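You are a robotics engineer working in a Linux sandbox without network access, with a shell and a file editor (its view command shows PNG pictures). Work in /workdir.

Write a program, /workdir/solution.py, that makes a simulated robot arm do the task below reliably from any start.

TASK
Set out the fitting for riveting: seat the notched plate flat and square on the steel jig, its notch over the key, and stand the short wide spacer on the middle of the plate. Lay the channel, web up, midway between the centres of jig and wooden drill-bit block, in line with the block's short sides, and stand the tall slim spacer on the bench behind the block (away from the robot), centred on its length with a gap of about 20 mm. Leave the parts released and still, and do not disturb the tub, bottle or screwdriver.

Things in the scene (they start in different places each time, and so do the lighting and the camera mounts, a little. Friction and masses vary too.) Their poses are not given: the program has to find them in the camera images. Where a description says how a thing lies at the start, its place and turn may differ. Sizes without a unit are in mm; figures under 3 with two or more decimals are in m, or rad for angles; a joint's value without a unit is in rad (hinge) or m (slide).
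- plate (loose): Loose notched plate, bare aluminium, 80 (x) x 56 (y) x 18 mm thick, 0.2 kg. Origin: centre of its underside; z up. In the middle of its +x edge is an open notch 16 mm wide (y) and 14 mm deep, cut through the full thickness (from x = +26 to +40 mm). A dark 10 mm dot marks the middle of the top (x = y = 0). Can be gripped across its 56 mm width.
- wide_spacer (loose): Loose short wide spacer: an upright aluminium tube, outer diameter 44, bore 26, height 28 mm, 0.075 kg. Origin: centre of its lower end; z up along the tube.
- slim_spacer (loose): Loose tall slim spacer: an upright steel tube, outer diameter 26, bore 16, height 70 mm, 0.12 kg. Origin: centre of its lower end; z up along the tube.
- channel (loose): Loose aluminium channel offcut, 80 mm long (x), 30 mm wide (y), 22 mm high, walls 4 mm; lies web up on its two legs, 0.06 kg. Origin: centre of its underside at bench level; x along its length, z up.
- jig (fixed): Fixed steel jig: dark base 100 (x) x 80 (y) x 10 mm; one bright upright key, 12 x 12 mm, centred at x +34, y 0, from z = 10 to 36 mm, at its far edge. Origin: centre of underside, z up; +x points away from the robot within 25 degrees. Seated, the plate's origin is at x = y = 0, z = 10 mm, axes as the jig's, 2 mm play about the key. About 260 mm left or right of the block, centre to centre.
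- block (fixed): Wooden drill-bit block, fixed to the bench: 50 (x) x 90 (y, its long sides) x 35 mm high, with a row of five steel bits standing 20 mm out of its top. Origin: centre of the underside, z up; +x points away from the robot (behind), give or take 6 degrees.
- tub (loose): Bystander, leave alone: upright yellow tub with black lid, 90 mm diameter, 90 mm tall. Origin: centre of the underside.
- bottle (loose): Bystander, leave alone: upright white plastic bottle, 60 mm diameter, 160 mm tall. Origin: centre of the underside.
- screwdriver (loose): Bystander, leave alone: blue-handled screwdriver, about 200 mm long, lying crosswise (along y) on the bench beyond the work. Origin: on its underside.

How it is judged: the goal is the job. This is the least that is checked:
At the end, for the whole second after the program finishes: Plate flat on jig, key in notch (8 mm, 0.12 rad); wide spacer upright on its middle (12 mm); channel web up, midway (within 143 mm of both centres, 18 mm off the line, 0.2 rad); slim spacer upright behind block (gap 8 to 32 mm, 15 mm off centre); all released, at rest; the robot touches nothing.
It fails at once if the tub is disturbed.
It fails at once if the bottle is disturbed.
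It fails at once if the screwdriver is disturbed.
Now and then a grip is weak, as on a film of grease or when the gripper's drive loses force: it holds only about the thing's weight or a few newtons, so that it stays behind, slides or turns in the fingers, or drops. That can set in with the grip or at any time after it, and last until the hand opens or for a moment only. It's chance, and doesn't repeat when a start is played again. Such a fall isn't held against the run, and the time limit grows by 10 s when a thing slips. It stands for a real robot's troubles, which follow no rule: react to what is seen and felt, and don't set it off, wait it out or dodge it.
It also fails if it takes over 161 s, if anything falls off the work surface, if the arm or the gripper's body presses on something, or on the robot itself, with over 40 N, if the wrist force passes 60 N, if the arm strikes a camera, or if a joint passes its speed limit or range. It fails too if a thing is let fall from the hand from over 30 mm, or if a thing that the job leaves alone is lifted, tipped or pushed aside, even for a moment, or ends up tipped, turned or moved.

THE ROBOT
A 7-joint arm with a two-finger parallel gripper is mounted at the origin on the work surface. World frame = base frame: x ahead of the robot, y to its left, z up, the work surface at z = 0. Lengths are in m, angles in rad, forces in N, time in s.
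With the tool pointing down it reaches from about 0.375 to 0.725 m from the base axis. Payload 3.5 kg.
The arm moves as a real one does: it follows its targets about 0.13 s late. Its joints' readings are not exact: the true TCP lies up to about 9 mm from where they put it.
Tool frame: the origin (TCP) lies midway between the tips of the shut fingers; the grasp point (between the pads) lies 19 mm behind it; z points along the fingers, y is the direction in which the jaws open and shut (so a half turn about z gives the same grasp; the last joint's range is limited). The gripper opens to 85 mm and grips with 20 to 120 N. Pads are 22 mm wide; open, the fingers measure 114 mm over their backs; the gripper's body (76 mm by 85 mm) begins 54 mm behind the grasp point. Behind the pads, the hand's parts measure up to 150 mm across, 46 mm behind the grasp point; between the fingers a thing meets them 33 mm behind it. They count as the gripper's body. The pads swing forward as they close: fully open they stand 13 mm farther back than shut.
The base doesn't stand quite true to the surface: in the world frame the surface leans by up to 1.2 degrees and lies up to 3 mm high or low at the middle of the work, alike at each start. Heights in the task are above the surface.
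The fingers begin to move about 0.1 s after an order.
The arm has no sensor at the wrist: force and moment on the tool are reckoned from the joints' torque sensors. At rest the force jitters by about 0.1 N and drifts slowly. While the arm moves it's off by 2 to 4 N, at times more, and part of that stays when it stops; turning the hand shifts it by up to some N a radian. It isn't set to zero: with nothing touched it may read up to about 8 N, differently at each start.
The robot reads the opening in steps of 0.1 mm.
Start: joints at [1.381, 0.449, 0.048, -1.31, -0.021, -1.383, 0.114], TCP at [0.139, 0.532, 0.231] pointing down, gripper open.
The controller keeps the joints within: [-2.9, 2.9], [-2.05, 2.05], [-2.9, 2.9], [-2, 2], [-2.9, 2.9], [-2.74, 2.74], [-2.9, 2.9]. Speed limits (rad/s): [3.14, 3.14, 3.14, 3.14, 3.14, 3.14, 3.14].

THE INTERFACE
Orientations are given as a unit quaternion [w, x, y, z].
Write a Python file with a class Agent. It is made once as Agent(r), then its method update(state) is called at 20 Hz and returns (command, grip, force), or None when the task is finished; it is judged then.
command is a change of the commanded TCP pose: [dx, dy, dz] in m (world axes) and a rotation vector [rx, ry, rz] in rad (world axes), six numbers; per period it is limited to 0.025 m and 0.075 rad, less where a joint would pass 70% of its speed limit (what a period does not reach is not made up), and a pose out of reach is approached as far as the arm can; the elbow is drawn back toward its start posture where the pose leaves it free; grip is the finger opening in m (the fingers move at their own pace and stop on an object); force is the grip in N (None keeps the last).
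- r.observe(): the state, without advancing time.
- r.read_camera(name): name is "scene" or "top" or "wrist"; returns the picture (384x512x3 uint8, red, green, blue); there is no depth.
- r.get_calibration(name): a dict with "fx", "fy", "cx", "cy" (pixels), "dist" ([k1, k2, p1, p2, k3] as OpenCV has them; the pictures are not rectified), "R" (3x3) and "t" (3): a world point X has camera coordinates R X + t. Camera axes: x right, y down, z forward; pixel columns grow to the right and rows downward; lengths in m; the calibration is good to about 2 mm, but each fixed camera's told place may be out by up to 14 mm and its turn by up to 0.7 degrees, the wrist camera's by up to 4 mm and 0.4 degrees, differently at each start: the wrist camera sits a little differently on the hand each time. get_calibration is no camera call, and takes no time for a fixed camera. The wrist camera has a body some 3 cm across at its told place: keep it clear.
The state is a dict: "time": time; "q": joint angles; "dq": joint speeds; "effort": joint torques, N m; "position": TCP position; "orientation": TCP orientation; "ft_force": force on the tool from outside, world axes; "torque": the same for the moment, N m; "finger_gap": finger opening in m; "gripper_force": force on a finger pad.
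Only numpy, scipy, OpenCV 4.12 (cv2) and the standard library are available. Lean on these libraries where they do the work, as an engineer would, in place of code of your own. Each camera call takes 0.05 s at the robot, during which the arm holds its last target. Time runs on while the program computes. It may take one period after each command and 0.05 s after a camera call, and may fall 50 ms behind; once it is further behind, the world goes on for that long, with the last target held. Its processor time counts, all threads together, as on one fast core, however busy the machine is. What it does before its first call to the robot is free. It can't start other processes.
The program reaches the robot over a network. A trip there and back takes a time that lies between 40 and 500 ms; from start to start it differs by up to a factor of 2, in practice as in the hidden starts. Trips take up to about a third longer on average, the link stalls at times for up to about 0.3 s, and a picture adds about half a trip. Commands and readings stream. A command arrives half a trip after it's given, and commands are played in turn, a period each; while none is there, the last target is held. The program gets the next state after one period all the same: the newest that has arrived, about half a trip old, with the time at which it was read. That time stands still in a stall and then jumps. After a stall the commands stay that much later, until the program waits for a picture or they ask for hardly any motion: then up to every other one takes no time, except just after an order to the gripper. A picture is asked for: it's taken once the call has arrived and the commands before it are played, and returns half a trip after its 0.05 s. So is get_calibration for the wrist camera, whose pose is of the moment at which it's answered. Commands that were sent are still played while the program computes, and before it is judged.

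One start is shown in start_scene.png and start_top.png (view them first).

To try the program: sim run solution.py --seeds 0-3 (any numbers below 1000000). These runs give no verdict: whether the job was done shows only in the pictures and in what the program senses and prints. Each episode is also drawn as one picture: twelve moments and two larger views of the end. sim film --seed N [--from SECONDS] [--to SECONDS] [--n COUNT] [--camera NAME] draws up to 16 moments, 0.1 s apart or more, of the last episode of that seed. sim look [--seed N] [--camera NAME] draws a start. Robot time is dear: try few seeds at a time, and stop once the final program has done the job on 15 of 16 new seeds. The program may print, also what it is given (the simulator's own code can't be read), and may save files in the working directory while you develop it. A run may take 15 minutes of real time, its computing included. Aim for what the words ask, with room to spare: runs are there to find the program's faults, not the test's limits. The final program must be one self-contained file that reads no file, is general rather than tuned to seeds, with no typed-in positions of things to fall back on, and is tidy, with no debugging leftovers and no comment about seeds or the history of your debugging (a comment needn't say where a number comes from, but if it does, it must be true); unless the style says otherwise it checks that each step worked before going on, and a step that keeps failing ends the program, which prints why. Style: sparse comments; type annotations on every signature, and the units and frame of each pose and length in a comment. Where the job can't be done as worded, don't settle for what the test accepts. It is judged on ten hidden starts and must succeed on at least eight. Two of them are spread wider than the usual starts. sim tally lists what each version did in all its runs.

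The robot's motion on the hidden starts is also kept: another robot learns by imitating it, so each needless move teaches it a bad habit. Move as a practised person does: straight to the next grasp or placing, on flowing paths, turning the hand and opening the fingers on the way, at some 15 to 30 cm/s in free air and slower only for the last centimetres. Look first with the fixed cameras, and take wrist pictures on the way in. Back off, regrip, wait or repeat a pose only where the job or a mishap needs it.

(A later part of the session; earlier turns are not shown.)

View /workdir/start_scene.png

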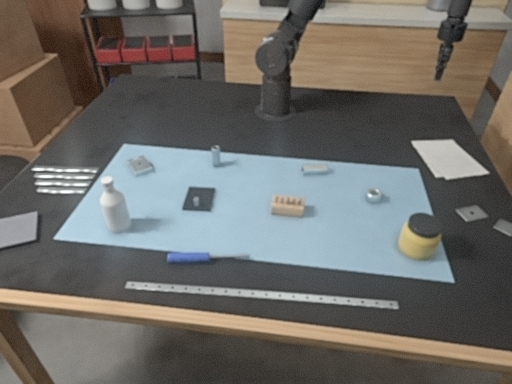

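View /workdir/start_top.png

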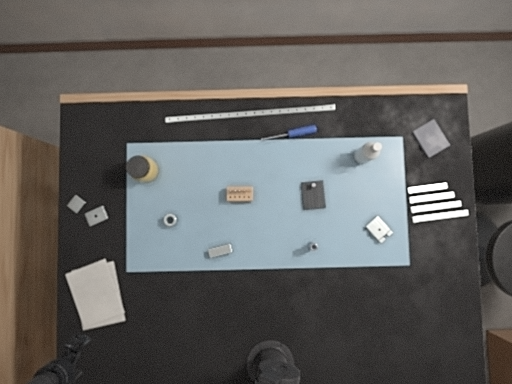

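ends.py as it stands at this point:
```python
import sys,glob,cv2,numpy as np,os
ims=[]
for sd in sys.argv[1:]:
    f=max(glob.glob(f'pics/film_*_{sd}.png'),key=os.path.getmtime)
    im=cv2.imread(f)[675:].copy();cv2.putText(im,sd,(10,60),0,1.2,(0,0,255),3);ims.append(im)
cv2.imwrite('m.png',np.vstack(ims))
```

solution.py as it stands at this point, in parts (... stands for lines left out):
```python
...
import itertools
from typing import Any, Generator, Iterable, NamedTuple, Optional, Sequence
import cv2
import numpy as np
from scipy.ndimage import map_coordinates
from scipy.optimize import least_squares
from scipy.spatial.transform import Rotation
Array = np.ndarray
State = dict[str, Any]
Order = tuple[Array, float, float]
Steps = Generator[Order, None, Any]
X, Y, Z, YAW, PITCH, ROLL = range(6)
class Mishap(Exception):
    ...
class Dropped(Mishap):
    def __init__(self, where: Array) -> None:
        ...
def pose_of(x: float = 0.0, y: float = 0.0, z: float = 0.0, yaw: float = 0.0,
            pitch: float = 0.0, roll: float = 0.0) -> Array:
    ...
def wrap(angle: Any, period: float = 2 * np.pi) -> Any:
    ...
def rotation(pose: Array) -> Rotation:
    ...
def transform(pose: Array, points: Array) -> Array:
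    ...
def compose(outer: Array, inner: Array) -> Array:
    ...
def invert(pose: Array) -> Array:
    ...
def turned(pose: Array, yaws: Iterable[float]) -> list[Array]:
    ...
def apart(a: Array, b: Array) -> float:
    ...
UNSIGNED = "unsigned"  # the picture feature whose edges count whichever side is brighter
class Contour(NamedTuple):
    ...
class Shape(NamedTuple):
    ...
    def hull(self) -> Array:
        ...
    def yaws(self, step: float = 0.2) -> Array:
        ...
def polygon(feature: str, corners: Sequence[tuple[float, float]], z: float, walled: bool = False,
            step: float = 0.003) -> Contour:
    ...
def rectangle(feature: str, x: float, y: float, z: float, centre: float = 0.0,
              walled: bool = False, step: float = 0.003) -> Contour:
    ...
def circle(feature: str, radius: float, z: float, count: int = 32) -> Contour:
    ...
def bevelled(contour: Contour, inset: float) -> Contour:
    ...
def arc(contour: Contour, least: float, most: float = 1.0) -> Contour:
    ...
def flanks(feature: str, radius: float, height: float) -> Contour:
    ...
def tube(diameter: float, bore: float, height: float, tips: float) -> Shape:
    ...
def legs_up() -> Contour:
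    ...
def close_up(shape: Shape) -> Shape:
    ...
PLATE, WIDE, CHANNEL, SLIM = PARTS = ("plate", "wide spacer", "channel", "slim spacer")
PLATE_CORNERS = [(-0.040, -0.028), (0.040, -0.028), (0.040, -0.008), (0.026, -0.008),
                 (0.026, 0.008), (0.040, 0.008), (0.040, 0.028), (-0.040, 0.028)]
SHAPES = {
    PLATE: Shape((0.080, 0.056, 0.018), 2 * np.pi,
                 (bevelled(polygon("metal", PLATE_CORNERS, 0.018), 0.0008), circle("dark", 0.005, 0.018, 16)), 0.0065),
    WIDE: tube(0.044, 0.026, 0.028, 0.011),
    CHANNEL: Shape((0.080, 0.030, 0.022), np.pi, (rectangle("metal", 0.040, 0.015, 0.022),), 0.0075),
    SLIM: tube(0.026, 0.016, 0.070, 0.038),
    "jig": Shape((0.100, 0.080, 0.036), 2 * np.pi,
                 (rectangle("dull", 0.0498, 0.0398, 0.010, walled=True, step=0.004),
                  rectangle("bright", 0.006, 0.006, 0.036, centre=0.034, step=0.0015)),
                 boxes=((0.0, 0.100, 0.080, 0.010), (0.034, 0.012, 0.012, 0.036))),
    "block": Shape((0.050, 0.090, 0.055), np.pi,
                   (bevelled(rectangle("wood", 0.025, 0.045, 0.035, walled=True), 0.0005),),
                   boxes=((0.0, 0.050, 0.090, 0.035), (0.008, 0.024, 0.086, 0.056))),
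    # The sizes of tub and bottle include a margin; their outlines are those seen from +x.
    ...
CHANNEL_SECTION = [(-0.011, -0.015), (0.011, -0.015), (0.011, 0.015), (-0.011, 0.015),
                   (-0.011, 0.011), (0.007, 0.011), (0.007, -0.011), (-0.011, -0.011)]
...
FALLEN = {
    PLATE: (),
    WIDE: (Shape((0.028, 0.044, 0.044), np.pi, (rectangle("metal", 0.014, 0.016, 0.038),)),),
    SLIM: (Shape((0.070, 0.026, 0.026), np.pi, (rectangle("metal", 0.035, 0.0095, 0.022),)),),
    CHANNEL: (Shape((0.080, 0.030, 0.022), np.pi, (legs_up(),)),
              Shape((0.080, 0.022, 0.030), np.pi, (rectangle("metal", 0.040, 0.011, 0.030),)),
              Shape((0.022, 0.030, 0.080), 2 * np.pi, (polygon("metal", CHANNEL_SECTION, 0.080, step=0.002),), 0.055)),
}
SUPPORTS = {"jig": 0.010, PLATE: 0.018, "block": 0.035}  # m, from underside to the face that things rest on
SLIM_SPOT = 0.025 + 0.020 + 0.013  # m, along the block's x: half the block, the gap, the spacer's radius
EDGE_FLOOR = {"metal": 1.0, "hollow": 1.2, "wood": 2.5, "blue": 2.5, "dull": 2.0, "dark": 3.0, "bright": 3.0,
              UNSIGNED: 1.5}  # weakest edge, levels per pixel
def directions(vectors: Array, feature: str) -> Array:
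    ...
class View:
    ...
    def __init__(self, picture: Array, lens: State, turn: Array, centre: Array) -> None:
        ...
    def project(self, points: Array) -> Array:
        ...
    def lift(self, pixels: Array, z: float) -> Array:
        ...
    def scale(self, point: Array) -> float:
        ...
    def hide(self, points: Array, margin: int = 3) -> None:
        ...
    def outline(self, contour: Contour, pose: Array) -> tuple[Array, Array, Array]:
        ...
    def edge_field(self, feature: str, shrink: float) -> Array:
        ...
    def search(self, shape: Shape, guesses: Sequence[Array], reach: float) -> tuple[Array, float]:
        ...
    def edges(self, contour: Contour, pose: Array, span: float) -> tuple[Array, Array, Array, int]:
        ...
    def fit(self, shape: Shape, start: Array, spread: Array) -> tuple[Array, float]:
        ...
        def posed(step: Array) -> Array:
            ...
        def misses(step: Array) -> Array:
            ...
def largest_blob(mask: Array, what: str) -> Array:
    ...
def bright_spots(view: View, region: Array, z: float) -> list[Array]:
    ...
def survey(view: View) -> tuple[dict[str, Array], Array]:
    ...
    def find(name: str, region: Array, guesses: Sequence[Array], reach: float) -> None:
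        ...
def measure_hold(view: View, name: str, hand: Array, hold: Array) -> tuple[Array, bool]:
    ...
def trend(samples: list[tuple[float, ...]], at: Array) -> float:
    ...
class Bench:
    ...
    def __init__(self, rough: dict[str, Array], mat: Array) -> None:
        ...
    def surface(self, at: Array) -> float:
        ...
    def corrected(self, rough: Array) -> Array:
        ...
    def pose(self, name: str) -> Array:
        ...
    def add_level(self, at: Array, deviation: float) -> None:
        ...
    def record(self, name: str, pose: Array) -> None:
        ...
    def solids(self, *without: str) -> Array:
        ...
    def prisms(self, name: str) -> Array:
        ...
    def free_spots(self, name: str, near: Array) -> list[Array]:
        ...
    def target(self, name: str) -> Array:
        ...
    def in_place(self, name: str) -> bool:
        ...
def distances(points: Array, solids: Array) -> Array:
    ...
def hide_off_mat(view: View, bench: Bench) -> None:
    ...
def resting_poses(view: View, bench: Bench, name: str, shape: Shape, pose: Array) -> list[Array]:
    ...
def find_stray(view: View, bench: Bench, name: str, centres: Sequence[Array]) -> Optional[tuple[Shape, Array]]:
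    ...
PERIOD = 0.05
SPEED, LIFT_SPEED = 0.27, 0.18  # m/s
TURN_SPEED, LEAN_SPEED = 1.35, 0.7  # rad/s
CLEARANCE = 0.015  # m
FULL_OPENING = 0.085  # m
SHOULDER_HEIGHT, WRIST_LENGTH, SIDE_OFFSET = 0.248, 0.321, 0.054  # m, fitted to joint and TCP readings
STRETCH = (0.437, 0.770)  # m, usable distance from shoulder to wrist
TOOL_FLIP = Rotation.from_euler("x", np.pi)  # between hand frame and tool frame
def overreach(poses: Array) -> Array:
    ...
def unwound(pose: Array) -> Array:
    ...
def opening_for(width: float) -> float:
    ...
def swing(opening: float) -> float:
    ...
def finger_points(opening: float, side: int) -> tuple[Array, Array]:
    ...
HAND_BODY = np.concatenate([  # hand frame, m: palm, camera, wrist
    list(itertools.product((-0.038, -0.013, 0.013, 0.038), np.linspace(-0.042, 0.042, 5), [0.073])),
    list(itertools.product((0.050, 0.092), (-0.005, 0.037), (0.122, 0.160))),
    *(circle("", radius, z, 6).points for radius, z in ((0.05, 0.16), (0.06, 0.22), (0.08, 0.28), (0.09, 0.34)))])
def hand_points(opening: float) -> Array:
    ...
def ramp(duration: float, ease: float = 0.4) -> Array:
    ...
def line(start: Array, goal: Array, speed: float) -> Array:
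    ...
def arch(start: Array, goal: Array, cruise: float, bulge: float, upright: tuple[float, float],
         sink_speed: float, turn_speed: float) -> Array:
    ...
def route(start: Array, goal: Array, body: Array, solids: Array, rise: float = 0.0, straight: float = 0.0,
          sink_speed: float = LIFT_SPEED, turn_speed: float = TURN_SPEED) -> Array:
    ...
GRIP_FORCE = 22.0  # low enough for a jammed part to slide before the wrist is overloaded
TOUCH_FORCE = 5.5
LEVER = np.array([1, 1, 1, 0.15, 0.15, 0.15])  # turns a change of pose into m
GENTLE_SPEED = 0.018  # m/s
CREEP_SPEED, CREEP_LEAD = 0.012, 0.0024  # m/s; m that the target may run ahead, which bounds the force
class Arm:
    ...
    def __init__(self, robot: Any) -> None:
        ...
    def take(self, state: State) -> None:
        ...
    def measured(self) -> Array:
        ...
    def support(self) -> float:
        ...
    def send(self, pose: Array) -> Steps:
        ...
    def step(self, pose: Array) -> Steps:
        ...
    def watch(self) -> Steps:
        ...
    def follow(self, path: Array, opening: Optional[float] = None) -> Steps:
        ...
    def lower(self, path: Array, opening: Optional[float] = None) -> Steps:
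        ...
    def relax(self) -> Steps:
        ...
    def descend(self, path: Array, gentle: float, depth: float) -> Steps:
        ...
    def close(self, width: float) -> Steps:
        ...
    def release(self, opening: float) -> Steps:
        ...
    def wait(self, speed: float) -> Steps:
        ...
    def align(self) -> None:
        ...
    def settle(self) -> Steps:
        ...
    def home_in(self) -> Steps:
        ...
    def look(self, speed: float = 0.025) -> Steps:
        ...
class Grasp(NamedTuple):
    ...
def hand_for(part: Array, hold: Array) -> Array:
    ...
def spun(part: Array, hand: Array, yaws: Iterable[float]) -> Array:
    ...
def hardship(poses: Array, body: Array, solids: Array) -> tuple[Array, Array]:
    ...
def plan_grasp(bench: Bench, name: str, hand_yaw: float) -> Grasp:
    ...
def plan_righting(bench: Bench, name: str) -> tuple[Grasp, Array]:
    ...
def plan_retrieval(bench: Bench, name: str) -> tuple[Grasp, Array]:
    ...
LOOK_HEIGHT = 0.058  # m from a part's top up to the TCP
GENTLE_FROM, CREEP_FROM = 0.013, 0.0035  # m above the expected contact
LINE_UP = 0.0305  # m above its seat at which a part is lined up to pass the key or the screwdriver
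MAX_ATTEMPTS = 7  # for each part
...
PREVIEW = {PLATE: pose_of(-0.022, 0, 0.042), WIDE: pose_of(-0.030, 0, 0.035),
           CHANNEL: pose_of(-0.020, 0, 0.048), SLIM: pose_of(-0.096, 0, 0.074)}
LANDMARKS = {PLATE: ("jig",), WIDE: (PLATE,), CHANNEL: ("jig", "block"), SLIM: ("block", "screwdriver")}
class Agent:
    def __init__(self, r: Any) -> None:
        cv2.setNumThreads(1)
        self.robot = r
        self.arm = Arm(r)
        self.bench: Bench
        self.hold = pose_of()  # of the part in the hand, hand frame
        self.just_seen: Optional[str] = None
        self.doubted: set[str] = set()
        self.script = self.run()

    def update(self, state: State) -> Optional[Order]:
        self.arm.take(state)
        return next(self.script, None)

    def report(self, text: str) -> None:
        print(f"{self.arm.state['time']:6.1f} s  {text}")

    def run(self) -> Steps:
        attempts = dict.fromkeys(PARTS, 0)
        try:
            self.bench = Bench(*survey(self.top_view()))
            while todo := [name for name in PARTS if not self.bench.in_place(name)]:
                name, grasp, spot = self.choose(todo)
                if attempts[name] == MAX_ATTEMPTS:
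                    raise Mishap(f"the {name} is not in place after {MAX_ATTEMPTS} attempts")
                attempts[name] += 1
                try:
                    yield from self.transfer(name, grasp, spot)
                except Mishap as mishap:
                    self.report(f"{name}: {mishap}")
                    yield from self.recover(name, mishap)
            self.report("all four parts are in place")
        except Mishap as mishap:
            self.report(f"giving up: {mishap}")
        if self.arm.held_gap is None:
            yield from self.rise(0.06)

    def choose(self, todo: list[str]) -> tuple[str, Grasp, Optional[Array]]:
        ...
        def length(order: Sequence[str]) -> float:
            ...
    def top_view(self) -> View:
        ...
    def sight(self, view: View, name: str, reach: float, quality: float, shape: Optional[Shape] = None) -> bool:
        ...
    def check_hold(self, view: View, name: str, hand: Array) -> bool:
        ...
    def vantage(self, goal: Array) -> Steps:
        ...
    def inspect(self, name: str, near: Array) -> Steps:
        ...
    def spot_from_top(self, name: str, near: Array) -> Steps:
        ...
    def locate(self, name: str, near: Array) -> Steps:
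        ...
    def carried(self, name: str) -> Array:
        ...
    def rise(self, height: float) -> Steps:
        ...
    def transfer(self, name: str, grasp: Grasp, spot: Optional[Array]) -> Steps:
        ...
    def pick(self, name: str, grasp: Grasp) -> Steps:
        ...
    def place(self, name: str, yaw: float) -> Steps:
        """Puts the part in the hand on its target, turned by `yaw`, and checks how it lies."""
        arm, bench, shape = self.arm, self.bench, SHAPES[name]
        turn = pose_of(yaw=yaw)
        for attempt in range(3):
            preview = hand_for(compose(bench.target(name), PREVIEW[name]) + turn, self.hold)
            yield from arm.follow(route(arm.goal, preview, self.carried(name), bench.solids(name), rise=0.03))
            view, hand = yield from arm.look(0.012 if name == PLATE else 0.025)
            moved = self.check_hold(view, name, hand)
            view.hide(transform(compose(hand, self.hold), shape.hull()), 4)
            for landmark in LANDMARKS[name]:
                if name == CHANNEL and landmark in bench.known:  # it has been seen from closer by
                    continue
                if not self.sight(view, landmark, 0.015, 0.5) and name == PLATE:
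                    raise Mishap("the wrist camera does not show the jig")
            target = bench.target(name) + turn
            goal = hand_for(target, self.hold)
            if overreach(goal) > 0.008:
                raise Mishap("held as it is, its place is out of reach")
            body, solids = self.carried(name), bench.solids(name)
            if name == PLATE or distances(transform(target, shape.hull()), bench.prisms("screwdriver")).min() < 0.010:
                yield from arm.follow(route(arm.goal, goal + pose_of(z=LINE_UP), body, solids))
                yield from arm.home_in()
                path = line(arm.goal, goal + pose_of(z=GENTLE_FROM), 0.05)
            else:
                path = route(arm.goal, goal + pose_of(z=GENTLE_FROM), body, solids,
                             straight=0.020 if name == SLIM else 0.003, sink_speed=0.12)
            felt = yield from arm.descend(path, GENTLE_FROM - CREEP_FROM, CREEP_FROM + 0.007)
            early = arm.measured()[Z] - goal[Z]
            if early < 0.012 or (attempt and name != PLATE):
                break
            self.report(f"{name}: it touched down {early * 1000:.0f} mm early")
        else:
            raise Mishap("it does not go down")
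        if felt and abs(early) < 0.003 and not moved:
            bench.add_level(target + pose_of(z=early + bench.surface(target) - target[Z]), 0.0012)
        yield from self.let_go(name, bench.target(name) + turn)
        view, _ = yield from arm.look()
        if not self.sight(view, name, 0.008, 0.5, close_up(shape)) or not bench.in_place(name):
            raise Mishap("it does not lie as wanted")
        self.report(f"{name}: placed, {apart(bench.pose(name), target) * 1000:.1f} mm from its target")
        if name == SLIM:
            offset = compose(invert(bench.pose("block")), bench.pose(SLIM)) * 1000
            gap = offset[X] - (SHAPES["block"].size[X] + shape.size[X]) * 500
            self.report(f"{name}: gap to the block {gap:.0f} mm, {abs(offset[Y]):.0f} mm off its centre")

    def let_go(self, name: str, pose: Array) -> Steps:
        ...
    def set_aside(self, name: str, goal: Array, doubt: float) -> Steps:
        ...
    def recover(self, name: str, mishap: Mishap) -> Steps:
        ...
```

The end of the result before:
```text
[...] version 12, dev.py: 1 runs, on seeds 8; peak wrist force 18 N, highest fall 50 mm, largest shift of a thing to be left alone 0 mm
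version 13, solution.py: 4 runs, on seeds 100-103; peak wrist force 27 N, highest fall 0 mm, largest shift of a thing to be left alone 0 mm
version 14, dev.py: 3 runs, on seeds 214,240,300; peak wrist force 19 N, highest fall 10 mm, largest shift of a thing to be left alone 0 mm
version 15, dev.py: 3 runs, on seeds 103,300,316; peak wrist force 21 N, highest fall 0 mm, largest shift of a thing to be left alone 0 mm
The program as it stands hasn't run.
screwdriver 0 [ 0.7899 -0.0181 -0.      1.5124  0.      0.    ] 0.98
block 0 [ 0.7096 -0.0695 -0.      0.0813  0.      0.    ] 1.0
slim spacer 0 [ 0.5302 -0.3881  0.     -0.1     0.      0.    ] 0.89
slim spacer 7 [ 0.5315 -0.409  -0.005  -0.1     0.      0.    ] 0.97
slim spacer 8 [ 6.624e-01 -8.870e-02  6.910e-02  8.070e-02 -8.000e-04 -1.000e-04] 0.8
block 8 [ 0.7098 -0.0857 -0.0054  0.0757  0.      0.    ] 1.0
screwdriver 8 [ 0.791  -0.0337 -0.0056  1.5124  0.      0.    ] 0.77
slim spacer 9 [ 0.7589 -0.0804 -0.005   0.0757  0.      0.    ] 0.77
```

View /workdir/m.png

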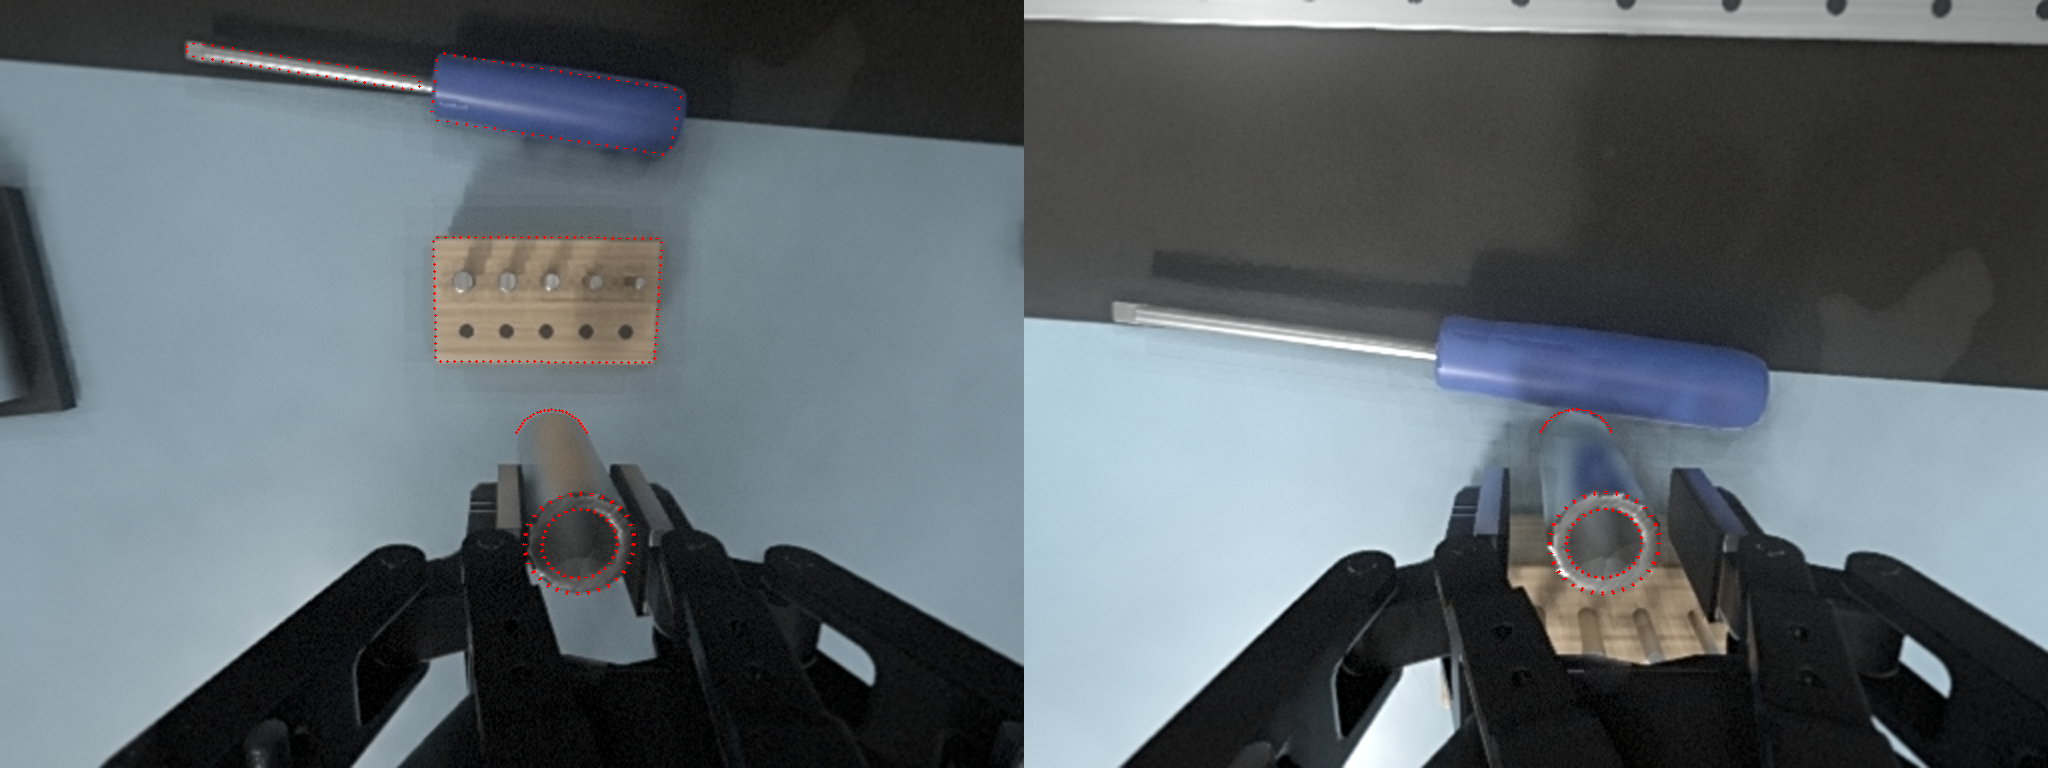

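```bash
cd /workdir && python3 - <<'E'
exec(open('ed.py').read())
rep('''        if name == SLIM:
            offset = compose(invert(bench.pose("block")), bench.pose(SLIM)) * 1000
            gap = offset[X] - (SHAPES["block"].size[X] + shape.size[X]) * 500
            self.report(f"{name}: gap to the block {gap:.0f} mm, {abs(offset[Y]):.0f} mm off its centre")
''','''        if name == SLIM:
            self.report_gap()
''')
rep('''    def run(self) -> Steps:''','''    def report_gap(self) -> None:
        block = self.bench.pose("block")
        offset = compose(invert(block), self.bench.pose(SLIM))  # block's frame, m
        gap = offset[X] - (SHAPES["block"].size[X] + SHAPES[SLIM].size[X]) / 2
        gave_way = apart(self.bench.target(SLIM), compose(block, pose_of(SLIM_SPOT))) > 0.0015
        self.report(f"{SLIM}: gap to the block {gap * 1000:.0f} mm, {abs(offset[Y]) * 1000:.0f} mm off its centre"
                    + (", as the screwdriver is in the way" if gave_way else ""))

    def run(self) -> Steps:''')
rep('''        self.bench: Bench
''','''        self.bench: Bench  # made from the first top picture
''')
save()
import ast,re
t=ast.parse(s)
for n in ast.walk(t):
    if isinstance(n,ast.FunctionDef):
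        if n.returns is None or any(a.annotation is None and a.arg!='self' for a in n.args.args+([n.args.vararg] if n.args.vararg else [])): print('unannotated',n.name)
        st={x.id for x in ast.walk(n) if isinstance(x,ast.Name) and isinstance(x.ctx,ast.Store)}|{a.arg for a in n.args.args};ld={x.id for x in ast.walk(n) if isinstance(x,ast.Name) and isinstance(x.ctx,ast.Load)}
        if st-ld-{'_','self'}: print('unused',n.name,st-ld)
for w in set(re.findall(r'^(?:def|class) (\w+)|^    def (\w+)|^([A-Z_]+)\b',s,re.M)):
    w=''.join(w)
    if len(re.findall(r'\b'+w+r'\b',s))<2: print('once',w)
E
awk 'length>120{print FNR": "length}' solution.py; grep -n -i -E 'seed|debug|todo:' solution.py; sed -n '/^def plan_grasp/,/^def plan_righting/p;/^class Agent/,$p' solution.py
```

```text
once update
once Agent
1083:    def choose(self, todo: list[str]) -> tuple[str, Grasp, Optional[Array]]:
1087:        for name in todo:
def plan_grasp(bench: Bench, name: str, hand_yaw: float) -> Grasp:
    """Weighs room, reach, lean and turning over the ways to pick an upright part and to put it down."""
    shape, part, target = SHAPES[name], bench.pose(name), bench.target(name)
    width = shape.size[Y]
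    around_pick = bench.solids(name)
    around_place = bench.solids(name, *(("jig", PLATE) if name in (PLATE, WIDE) else ("screwdriver",)))
    if shape.symmetry:
        yaws, place_yaws = np.arange(0, 6.2, shape.symmetry), np.zeros(1)
    else:
        yaws = np.linspace(-np.pi, np.pi, 24, endpoint=False)
        place_yaws = np.linspace(-1.05, 1.05, 15)
    askance = 0.1 * np.abs(place_yaws) + np.maximum(np.abs(place_yaws) - (0.3 if name == SLIM else 0.8), 0)
    jaws = [(0.0, width + 0.026, 0.0), (0.5, width + 0.014, 0.0)]  # cost, opening, shift along the jaws
    if shape.symmetry:  # a flat part can be gripped off centre, as the jaws draw it in
        for slack in (0.028, min(0.046, FULL_OPENING - width)):
            jaws += [(30 * slack, width + slack, side * (slack / 2 - 0.005)) for side in (-1, 1)]
    styles = itertools.product((0, -0.07, 0.07, -0.14, 0.14, -0.22, 0.22), (0, 0.07, -0.07), jaws)
    priced = [(6 * abs(pitch) + 20 * abs(roll) + cost, pitch, roll, *jaw) for pitch, roll, (cost, *jaw) in styles]
    best, least = None, np.inf
    for base, pitch, roll, opening, shift in sorted(priced):
        if base >= least:
            break
        gripping = pose_of(-0.008 * pitch, 0, shape.tips - swing(width) + 0.011 * abs(pitch), 0, pitch)
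        picking = gripping + pose_of(0, shift, abs(roll) * width / 2, roll=roll)  # the jaws take a roll out again
        hold = invert(gripping)
        picks, puts = spun(part, picking, yaws), spun(target, gripping, place_yaws)
        pick_cost, pick_room = hardship(picks, hand_points(opening), around_pick)
        letting_go = np.r_[hand_points(opening_for(width)), transform(hold, shape.hull())]
        put_cost, put_room = hardship(puts, letting_go, around_place)
        turning = np.abs(picks[:, None, YAW] - hand_yaw) + np.abs(picks[:, None, YAW] - puts[:, YAW])
        cost = base + pick_cost[:, None] + put_cost + 0.3 * turning + askance
        i, j = np.unravel_index(np.argmin(cost), cost.shape)
        if cost[i, j] < least:
            least = cost[i, j]
            best = Grasp(compose(pose_of(yaw=yaws[i]), picking), hold, shape, width, opening,
                         min(pick_room[i], put_room[j]), place_yaws[j])
    return best


def plan_righting(bench: Bench, name: str) -> tuple[Grasp, Array]:
class Agent:
    def __init__(self, r: Any) -> None:
        cv2.setNumThreads(1)
        self.robot = r
        self.arm = Arm(r)
        self.bench: Bench  # made from the first top picture
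        self.hold = pose_of()  # of the part in the hand, hand frame
        self.just_seen: Optional[str] = None
        self.doubted: set[str] = set()
        self.script = self.run()

    def update(self, state: State) -> Optional[Order]:
        self.arm.take(state)
        return next(self.script, None)

    def report(self, text: str) -> None:
        print(f"{self.arm.state['time']:6.1f} s  {text}")

    def report_gap(self) -> None:
        block = self.bench.pose("block")
        offset = compose(invert(block), self.bench.pose(SLIM))  # block's frame, m
        gap = offset[X] - (SHAPES["block"].size[X] + SHAPES[SLIM].size[X]) / 2
        gave_way = apart(self.bench.target(SLIM), compose(block, pose_of(SLIM_SPOT))) > 0.0015
        self.report(f"{SLIM}: gap to the block {gap * 1000:.0f} mm, {abs(offset[Y]) * 1000:.0f} mm off its centre"
                    + (", as the screwdriver is in the way" if gave_way else ""))

    def run(self) -> Steps:
        attempts = dict.fromkeys(PARTS, 0)
        try:
            self.bench = Bench(*survey(self.top_view()))
            while todo := [name for name in PARTS if not self.bench.in_place(name)]:
                name, grasp, spot = self.choose(todo)
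                if attempts[name] == MAX_ATTEMPTS:
                    raise Mishap(f"the {name} is not in place after {MAX_ATTEMPTS} attempts")
                attempts[name] += 1
                try:
                    yield from self.transfer(name, grasp, spot)
                except Mishap as mishap:
                    self.report(f"{name}: {mishap}")
                    yield from self.recover(name, mishap)
            self.report("all four parts are in place")
        except Mishap as mishap:
            self.report(f"giving up: {mishap}")
        if self.arm.held_gap is None:
            yield from self.rise(0.06)

    def choose(self, todo: list[str]) -> tuple[str, Grasp, Optional[Array]]:
        """The next part and its grasp: the first of the shortest tour that leaves the hand room.
        A part that has fallen over or is in the way comes first, with the pose to put it down in."""
        bench = self.bench
        for name in todo:
            if bench.shapes[name] is not SHAPES[name]:
                grasp, spot = plan_righting(bench, name)
                if grasp.room < 0.002:
                    grasp, spot = max((grasp, spot), plan_retrieval(bench, name), key=lambda plan: plan[0].room)
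                if grasp.room < -0.003:
                    raise Mishap(f"the fallen {name} lies where the fingers have no room")
                return name, grasp, spot
        places = {name: (bench.pose(name), bench.target(name)) for name in todo}

        def length(order: Sequence[str]) -> float:
            stops = [self.arm.goal] + [place for name in order for place in places[name]]
            return sum(itertools.starmap(apart, zip(stops, stops[1:])))

        tours = sorted(itertools.permutations(todo), key=length)
        firsts = [tour[0] for tour in tours if PLATE not in tour or WIDE not in tour[:tour.index(PLATE)]]
        if not bench.samples[Z]:  # a part with straight edges shows the surface's height best
            firsts.sort(key=lambda name: not SHAPES[name].symmetry)
        if WIDE in todo and PLATE in todo and apart(*places[WIDE]) < 0.065:
            return WIDE, plan_grasp(bench, WIDE, self.arm.goal[YAW]), bench.free_spots(WIDE, places[WIDE][0])[0]
        options = []
        for name in dict.fromkeys(firsts):
            options.append((name, plan_grasp(bench, name, self.arm.goal[YAW]), None))
            if options[-1][1].room > 0.008:
                return options[-1]
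        return max(options, key=lambda option: option[1].room)

    # -- seeing

    def top_view(self) -> View:
        lens = self.robot.get_calibration("top")
        return View(self.robot.read_camera("top"), lens, lens["R"].T, -lens["R"].T @ lens["t"])

    def sight(self, view: View, name: str, reach: float, quality: float, shape: Optional[Shape] = None) -> bool:
        """Measures a thing within `reach` (m) of where it is expected; True if it was seen well."""
        bench = self.bench
        shape, guess, new = shape or bench.shapes[name], bench.pose(name), name not in bench.known
        slanted = apart(guess, self.arm.goal) > 0.1  # such a view tells the yaw poorly
        yaws = [0.0, -0.05, 0.05] if shape.symmetry and not slanted else [0.0]
        pose, _ = view.search(shape, turned(guess, yaws + [np.pi] * (new and name == PLATE)), reach)
        if (name == "jig" or new and name in (PLATE, CHANNEL)) and apart(pose, self.arm.goal) < 0.07:
            free, share = view.fit(shape, pose, pose_of(0.005, 0.005, 0.008, 0.1))
            if share > 0.7:
                bench.add_level(free, 0.003 if name == "jig" else 0.0015)
                pose = free + pose_of(z=bench.surface(free) - free[Z])
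        pose, share = view.fit(shape, pose, pose_of(0.005, 0.005, 0, 0 if slanted else 0.1))
        if share >= quality:
            bench.record(name, pose)
        return share >= quality

    def check_hold(self, view: View, name: str, hand: Array) -> bool:
        """Measures how the part sits in the hand, which has the pose `hand`; True if it may have moved."""
        try:
            self.hold, moved = measure_hold(view, name, hand, self.hold)
        except Mishap as doubt:
            if name not in self.doubted:
                self.doubted.add(name)
                raise
            self.report(f"{name}: after a fresh grasp it again seems that {doubt}; going by touch")
            return True
        if moved:
            self.report(f"{name}: it has moved in the fingers")
        return moved

    def vantage(self, goal: Array) -> Steps:
        """Takes the open hand to the pose `goal`, or as near as is in reach and clear; returns the View."""
        arm, solids, body = self.arm, self.bench.solids(), hand_points(FULL_OPENING)
        goal = unwound(goal)
        goal[:2] *= np.clip(np.hypot(*goal[:2]), 0.42, 0.72) / np.hypot(*goal[:2])
        while distances(transform(goal, body), solids).min() < CLEARANCE:
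            goal[Z] += 0.01
        turn_speed = LEAN_SPEED if abs(arm.goal[PITCH]) > 0.3 else TURN_SPEED
        path = route(arm.goal, goal, hand_points(arm.opening), solids, turn_speed=turn_speed)
        yield from arm.follow(path, FULL_OPENING)
        return (yield from arm.look())[0]

    def inspect(self, name: str, near: Array) -> Steps:
        """Looks for a part round the pose `near` with the wrist camera; True if it was found."""
        bench = self.bench
        centre = pose_of(*near[:2], bench.surface(near))
        height = max(0.1, max(shape.size[Z] for shape in (SHAPES[name], *FALLEN[name])) + LOOK_HEIGHT)
        view = yield from self.vantage(centre + pose_of(z=height, yaw=self.arm.goal[YAW]))
        for other in (part for part in PARTS if part != name):
            if other in bench.known and apart(bench.pose(other), near) < 0.12:
                self.sight(view, other, 0.02, 0.8)  # it may have been hit
            if (name, other) != (WIDE, PLATE):
                view.hide(transform(bench.pose(other), bench.shapes[other].hull()), 2)
        for other in ("screwdriver", "tub", "bottle"):
            view.hide(transform(bench.pose(other), SHAPES[other].hull()), 0)
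        hide_off_mat(view, bench)
        tiles = [centre + pose_of(x, y) for x, y in itertools.product((-0.1, 0.0, 0.1), repeat=2)]
        found = find_stray(view, bench, name, [centre]) or find_stray(view, bench, name, tiles)
        if found:
            bench.shapes[name], bench.known[name] = found
            self.just_seen = name
        return found is not None

    def spot_from_top(self, name: str, near: Array) -> Steps:
        """Moves the arm aside and returns the pose round `near` that looks most like the part from above."""
        bench, azimuth = self.bench, np.arctan2(near[Y], near[X])
        azimuth -= np.copysign(0.7, azimuth)
        yield from self.vantage(pose_of(0.42 * np.cos(azimuth), 0.42 * np.sin(azimuth), 0.2, azimuth))
        view = self.top_view()
        for other in bench.rough.keys() - {name}:
            pose = bench.pose(other)
            view.hide(transform(2 * pose - bench.corrected(pose), bench.shapes[other].hull()), 1)
        view.hide(transform(self.arm.goal, HAND_BODY), 12)
        hide_off_mat(view, bench)
        matches = [view.search(shape, turned(pose_of(*near[:2]), shape.yaws(0.3)), 0.4)
                   for shape in (SHAPES[name], *FALLEN[name])]
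        return bench.corrected(max(matches, key=lambda match: match[1])[0])

    def locate(self, name: str, near: Array) -> Steps:
        """Finds a part last known round the pose `near`, first with the wrist camera, then from above."""
        for attempt in range(3):
            if attempt:
                near = yield from self.spot_from_top(name, near)
            if (yield from self.inspect(name, near)):
                break
        else:
            raise Mishap(f"the cameras do not find the {name}")
        if apart(self.bench.pose(name), near) > 0.05:  # seen at a slant, it is hard to tell which side is up
            yield from self.inspect(name, self.bench.pose(name))

    # -- acting

    def carried(self, name: str) -> Array:
        """Points on the hand and the part in it; hand frame, m."""
        return np.r_[hand_points(self.arm.held_gap), transform(self.hold, self.bench.shapes[name].hull())]

    def rise(self, height: float) -> Steps:
        yield from self.arm.follow(line(self.arm.goal, self.arm.goal + pose_of(z=height), LIFT_SPEED))

    def transfer(self, name: str, grasp: Grasp, spot: Optional[Array]) -> Steps:
        """Takes a part to its target, or else to the pose `spot`, where it has to be picked afresh."""
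        yield from self.pick(name, grasp)
        if spot is None:
            yield from self.place(name, grasp.place_yaw)
        else:
            yield from self.set_aside(name, hand_for(spot, self.hold), GENTLE_FROM)
            self.report(f"{name}: set aside")
            yield from self.locate(name, self.bench.pose(name))

    def pick(self, name: str, grasp: Grasp) -> Steps:
        arm, bench = self.arm, self.bench
        shape = bench.shapes[name]
        part = bench.pose(name)
        goal = unwound(compose(part, grasp.hand))
        hover = goal + pose_of(z=part[Z] + shape.size[Z] + LOOK_HEIGHT - goal[Z])
        fallen = shape is not SHAPES[name]
        if fallen or self.just_seen != name or apart(hover, arm.goal) > 0.05 or abs(hover[YAW] - arm.goal[YAW]) > 0.6:
            upright = hover * [1, 1, 1, 1, not fallen, not fallen]
            yield from arm.follow(route(arm.goal, upright, hand_points(arm.opening), bench.solids()), grasp.opening)
            view, _ = yield from arm.look()
            if not self.sight(view, name, 0.02 if bench.known else 0.04, 0.4 if fallen else 0.5):
                raise Mishap("the wrist camera does not show it where it was expected")
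            if shape.symmetry and abs(wrap(bench.pose(name)[YAW] - part[YAW])) > 1:
                raise Mishap("its notch is at the other end")
            goal = compose(bench.pose(name), grasp.hand)
            goal[YAW] = hover[YAW] + wrap(goal[YAW] - hover[YAW])
        self.just_seen = None
        body, solids = hand_points(grasp.opening), bench.solids()
        if fallen:
            yield from arm.follow(route(arm.goal, goal + pose_of(z=0.05), body, solids, turn_speed=LEAN_SPEED))
            yield from arm.settle()
        tips = transform(goal, hand_points(grasp.width))[:, Z].min()
        goal[Z] += max(0.0, bench.surface(goal) + 0.004 - tips)
        tight = distances(transform(goal, body), bench.solids(name)).min() < 0.004
        yield from arm.lower(route(arm.goal, goal, body, solids, straight=shape.size[Z] - shape.tips + 0.008,
                                   sink_speed=0.04 if tight or fallen else 0.15), grasp.opening)
        if arm.goal[Z] > goal[Z] + 0.006:
            raise Mishap("the hand met something on the way down")
        yield from arm.close(grasp.width)
        self.hold = grasp.hold
        bench.shapes[name] = grasp.shape

    def place(self, name: str, yaw: float) -> Steps:
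        """Puts the part in the hand on its target, turned by `yaw`, and checks how it lies."""
        arm, bench, shape = self.arm, self.bench, SHAPES[name]
        turn = pose_of(yaw=yaw)
        for attempt in range(3):
            preview = hand_for(compose(bench.target(name), PREVIEW[name]) + turn, self.hold)
            yield from arm.follow(route(arm.goal, preview, self.carried(name), bench.solids(name), rise=0.03))
            view, hand = yield from arm.look(0.012 if name == PLATE else 0.025)
            moved = self.check_hold(view, name, hand)
            view.hide(transform(compose(hand, self.hold), shape.hull()), 4)
            for landmark in LANDMARKS[name]:
                if name == CHANNEL and landmark in bench.known:  # it has been seen from closer by
                    continue
                if not self.sight(view, landmark, 0.015, 0.5) and name == PLATE:
                    raise Mishap("the wrist camera does not show the jig")
            target = bench.target(name) + turn
            goal = hand_for(target, self.hold)
            if overreach(goal) > 0.008:
                raise Mishap("held as it is, its place is out of reach")
            body, solids = self.carried(name), bench.solids(name)
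            if name == PLATE or distances(transform(target, shape.hull()), bench.prisms("screwdriver")).min() < 0.010:
                yield from arm.follow(route(arm.goal, goal + pose_of(z=LINE_UP), body, solids))
                yield from arm.home_in()
                path = line(arm.goal, goal + pose_of(z=GENTLE_FROM), 0.05)
            else:
                path = route(arm.goal, goal + pose_of(z=GENTLE_FROM), body, solids,
                             straight=0.020 if name == SLIM else 0.003, sink_speed=0.12)
            felt = yield from arm.descend(path, GENTLE_FROM - CREEP_FROM, CREEP_FROM + 0.007)
            early = arm.measured()[Z] - goal[Z]
            if early < 0.012 or (attempt and name != PLATE):
                break
            self.report(f"{name}: it touched down {early * 1000:.0f} mm early")
        else:
            raise Mishap("it does not go down")
        if felt and abs(early) < 0.003 and not moved:
            bench.add_level(target + pose_of(z=early + bench.surface(target) - target[Z]), 0.0012)
        yield from self.let_go(name, bench.target(name) + turn)
        view, _ = yield from arm.look()
        if not self.sight(view, name, 0.008, 0.5, close_up(shape)) or not bench.in_place(name):
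            raise Mishap("it does not lie as wanted")
        self.report(f"{name}: placed, {apart(bench.pose(name), target) * 1000:.1f} mm from its target")
        if name == SLIM:
            self.report_gap()

    def let_go(self, name: str, pose: Array) -> Steps:
        yield from self.arm.release(opening_for(self.arm.held_gap))
        self.bench.known[name] = pose

    def set_aside(self, name: str, goal: Array, doubt: float) -> Steps:
        """Puts the part down on the mat with the hand at the pose `goal`, but for its height,
        and feels for the last `doubt` (m)."""
        arm, bench, body = self.arm, self.bench, self.carried(name)
        goal = goal + pose_of(z=bench.surface(goal) - transform(goal, body)[:, Z].min())
        above = goal + pose_of(z=doubt + 0.02)
        yield from arm.follow(route(arm.goal, above, body, bench.solids(name), rise=0.045, turn_speed=LEAN_SPEED))
        yield from arm.settle()
        path = route(arm.goal, goal + pose_of(z=doubt), body, bench.solids(name), sink_speed=0.06)
        yield from arm.descend(path, doubt - CREEP_FROM, CREEP_FROM + 0.007)
        part = compose(goal, self.hold)
        yield from self.let_go(name, pose_of(*part[:2], bench.surface(part), part[YAW]))
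        yield from self.rise(max(bench.pose(name)[Z] + bench.shapes[name].size[Z] + 0.025 - arm.goal[Z], 0.02))

    def recover(self, name: str, mishap: Mishap) -> Steps:
        """Frees the hand and finds the part again."""
        arm, bench = self.arm, self.bench
        if arm.held_gap is not None:
            spot = bench.free_spots(name, arm.goal)[0]
            try:
                yield from self.set_aside(name, unwound(spot + pose_of(yaw=arm.goal[YAW])), 0.03)
            except Dropped as drop:
                self.report(f"{name}: {drop}")
                mishap = drop
        elif arm.opening == 0:
            yield from arm.release(opening_for(max(bench.shapes[name].size[Y], arm.state["finger_gap"])))
        yield from self.locate(name, mishap.where if isinstance(mishap, Dropped) else bench.pose(name))
```

```bash
cd /workdir && python3 - <<'E'
exec(open('ed.py').read())
rep('''    def rise(self, height: float) -> Steps:
''','''    def rise(self, height: float) -> Steps:
        """Lifts the hand straight up by `height` (m)."""
''')
rep('''    def pick(self, name: str, grasp: Grasp) -> Steps:
''','''    def pick(self, name: str, grasp: Grasp) -> Steps:
        """Takes a wrist picture on the way in and grips the part where that shows it."""
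''')
rep('''    def let_go(self, name: str, pose: Array) -> Steps:
''','''    def let_go(self, name: str, pose: Array) -> Steps:
        """Releases the part, which should now have the world pose `pose`."""
''')
rep('# cost, opening, shift along the jaws','# cost; opening and shift along the jaws, m')
save()
E
awk 'length>120{print FNR": "length}' solution.py; sim run solution.py --seeds 400-403; python3 ends.py 400 401 402 403
```

View /workdir/m.png

```text
seed 400: ran (41.07 s, 1.19 s of it while the program computed)
  peaks (forces smoothed over 0.04 s; joint_speed as a share of its limit): {'wrist_N': 12.25, 'joint_speed': 0.51}
  printed:
      10.6 s  channel: placed, 0.3 mm from its target
      17.4 s  plate: it has moved in the fingers
      21.3 s  plate: placed, 1.3 mm from its target
      30.7 s  slim spacer: placed, 1.0 mm from its target
      30.7 s  slim spacer: gap to the block 19 mm, 0 mm off its centre
      39.1 s  wide spacer: placed, 1.9 mm from its target
      39.1 s  all four parts are in place
seed 401: ran (40.88 s, 1.04 s of it while the program computed)
  peaks (forces smoothed over 0.04 s; joint_speed as a share of its limit): {'wrist_N': 23.6, 'joint_speed': 0.47}
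  printed:
      10.2 s  channel: placed, 0.9 mm from its target
      21.6 s  plate: placed, 1.8 mm from its target
      29.7 s  wide spacer: placed, 1.1 mm from its target
      38.7 s  slim spacer: placed, 0.4 mm from its target
      38.7 s  slim spacer: gap to the block 20 mm, 0 mm off its centre
      38.7 s  all four parts are in place
seed 402: ran (37.88 s, 1.05 s of it while the program computed)
  peaks (forces smoothed over 0.04 s; joint_speed as a share of its limit): {'wrist_N': 14.87, 'joint_speed': 0.38}
  printed:
       9.8 s  channel: placed, 1.6 mm from its target
      19.6 s  slim spacer: placed, 0.6 mm from its target
      19.6 s  slim spacer: gap to the block 20 mm, 0 mm off its centre
      28.6 s  plate: placed, 1.1 mm from its target
      35.9 s  wide spacer: placed, 0.6 mm from its target
      35.9 s  all four parts are in place
seed 403: ran (38.49 s, 0.99 s of it while the program computed)
  peaks (forces smoothed over 0.04 s; joint_speed as a share of its limit): {'wrist_N': 17.97, 'joint_speed': 0.47}
  printed:
      11.1 s  plate: placed, 1.5 mm from its target
      20.7 s  slim spacer: placed, 1.4 mm from its target
      20.7 s  slim spacer: gap to the block 20 mm, 1 mm off its centre
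      28.9 s  channel: placed, 0.6 mm from its target
      36.5 s  wide spacer: placed, 1.2 mm from its target
      36.5 s  all four parts are in place
seed 400 drawn, picture: /workdir/pics/film_44_400.png
seed 401 drawn, picture: /workdir/pics/film_44_401.png
seed 402 drawn, picture: /workdir/pics/film_44_402.png
seed 403 drawn, picture: /workdir/pics/film_44_403.png
4 run
```

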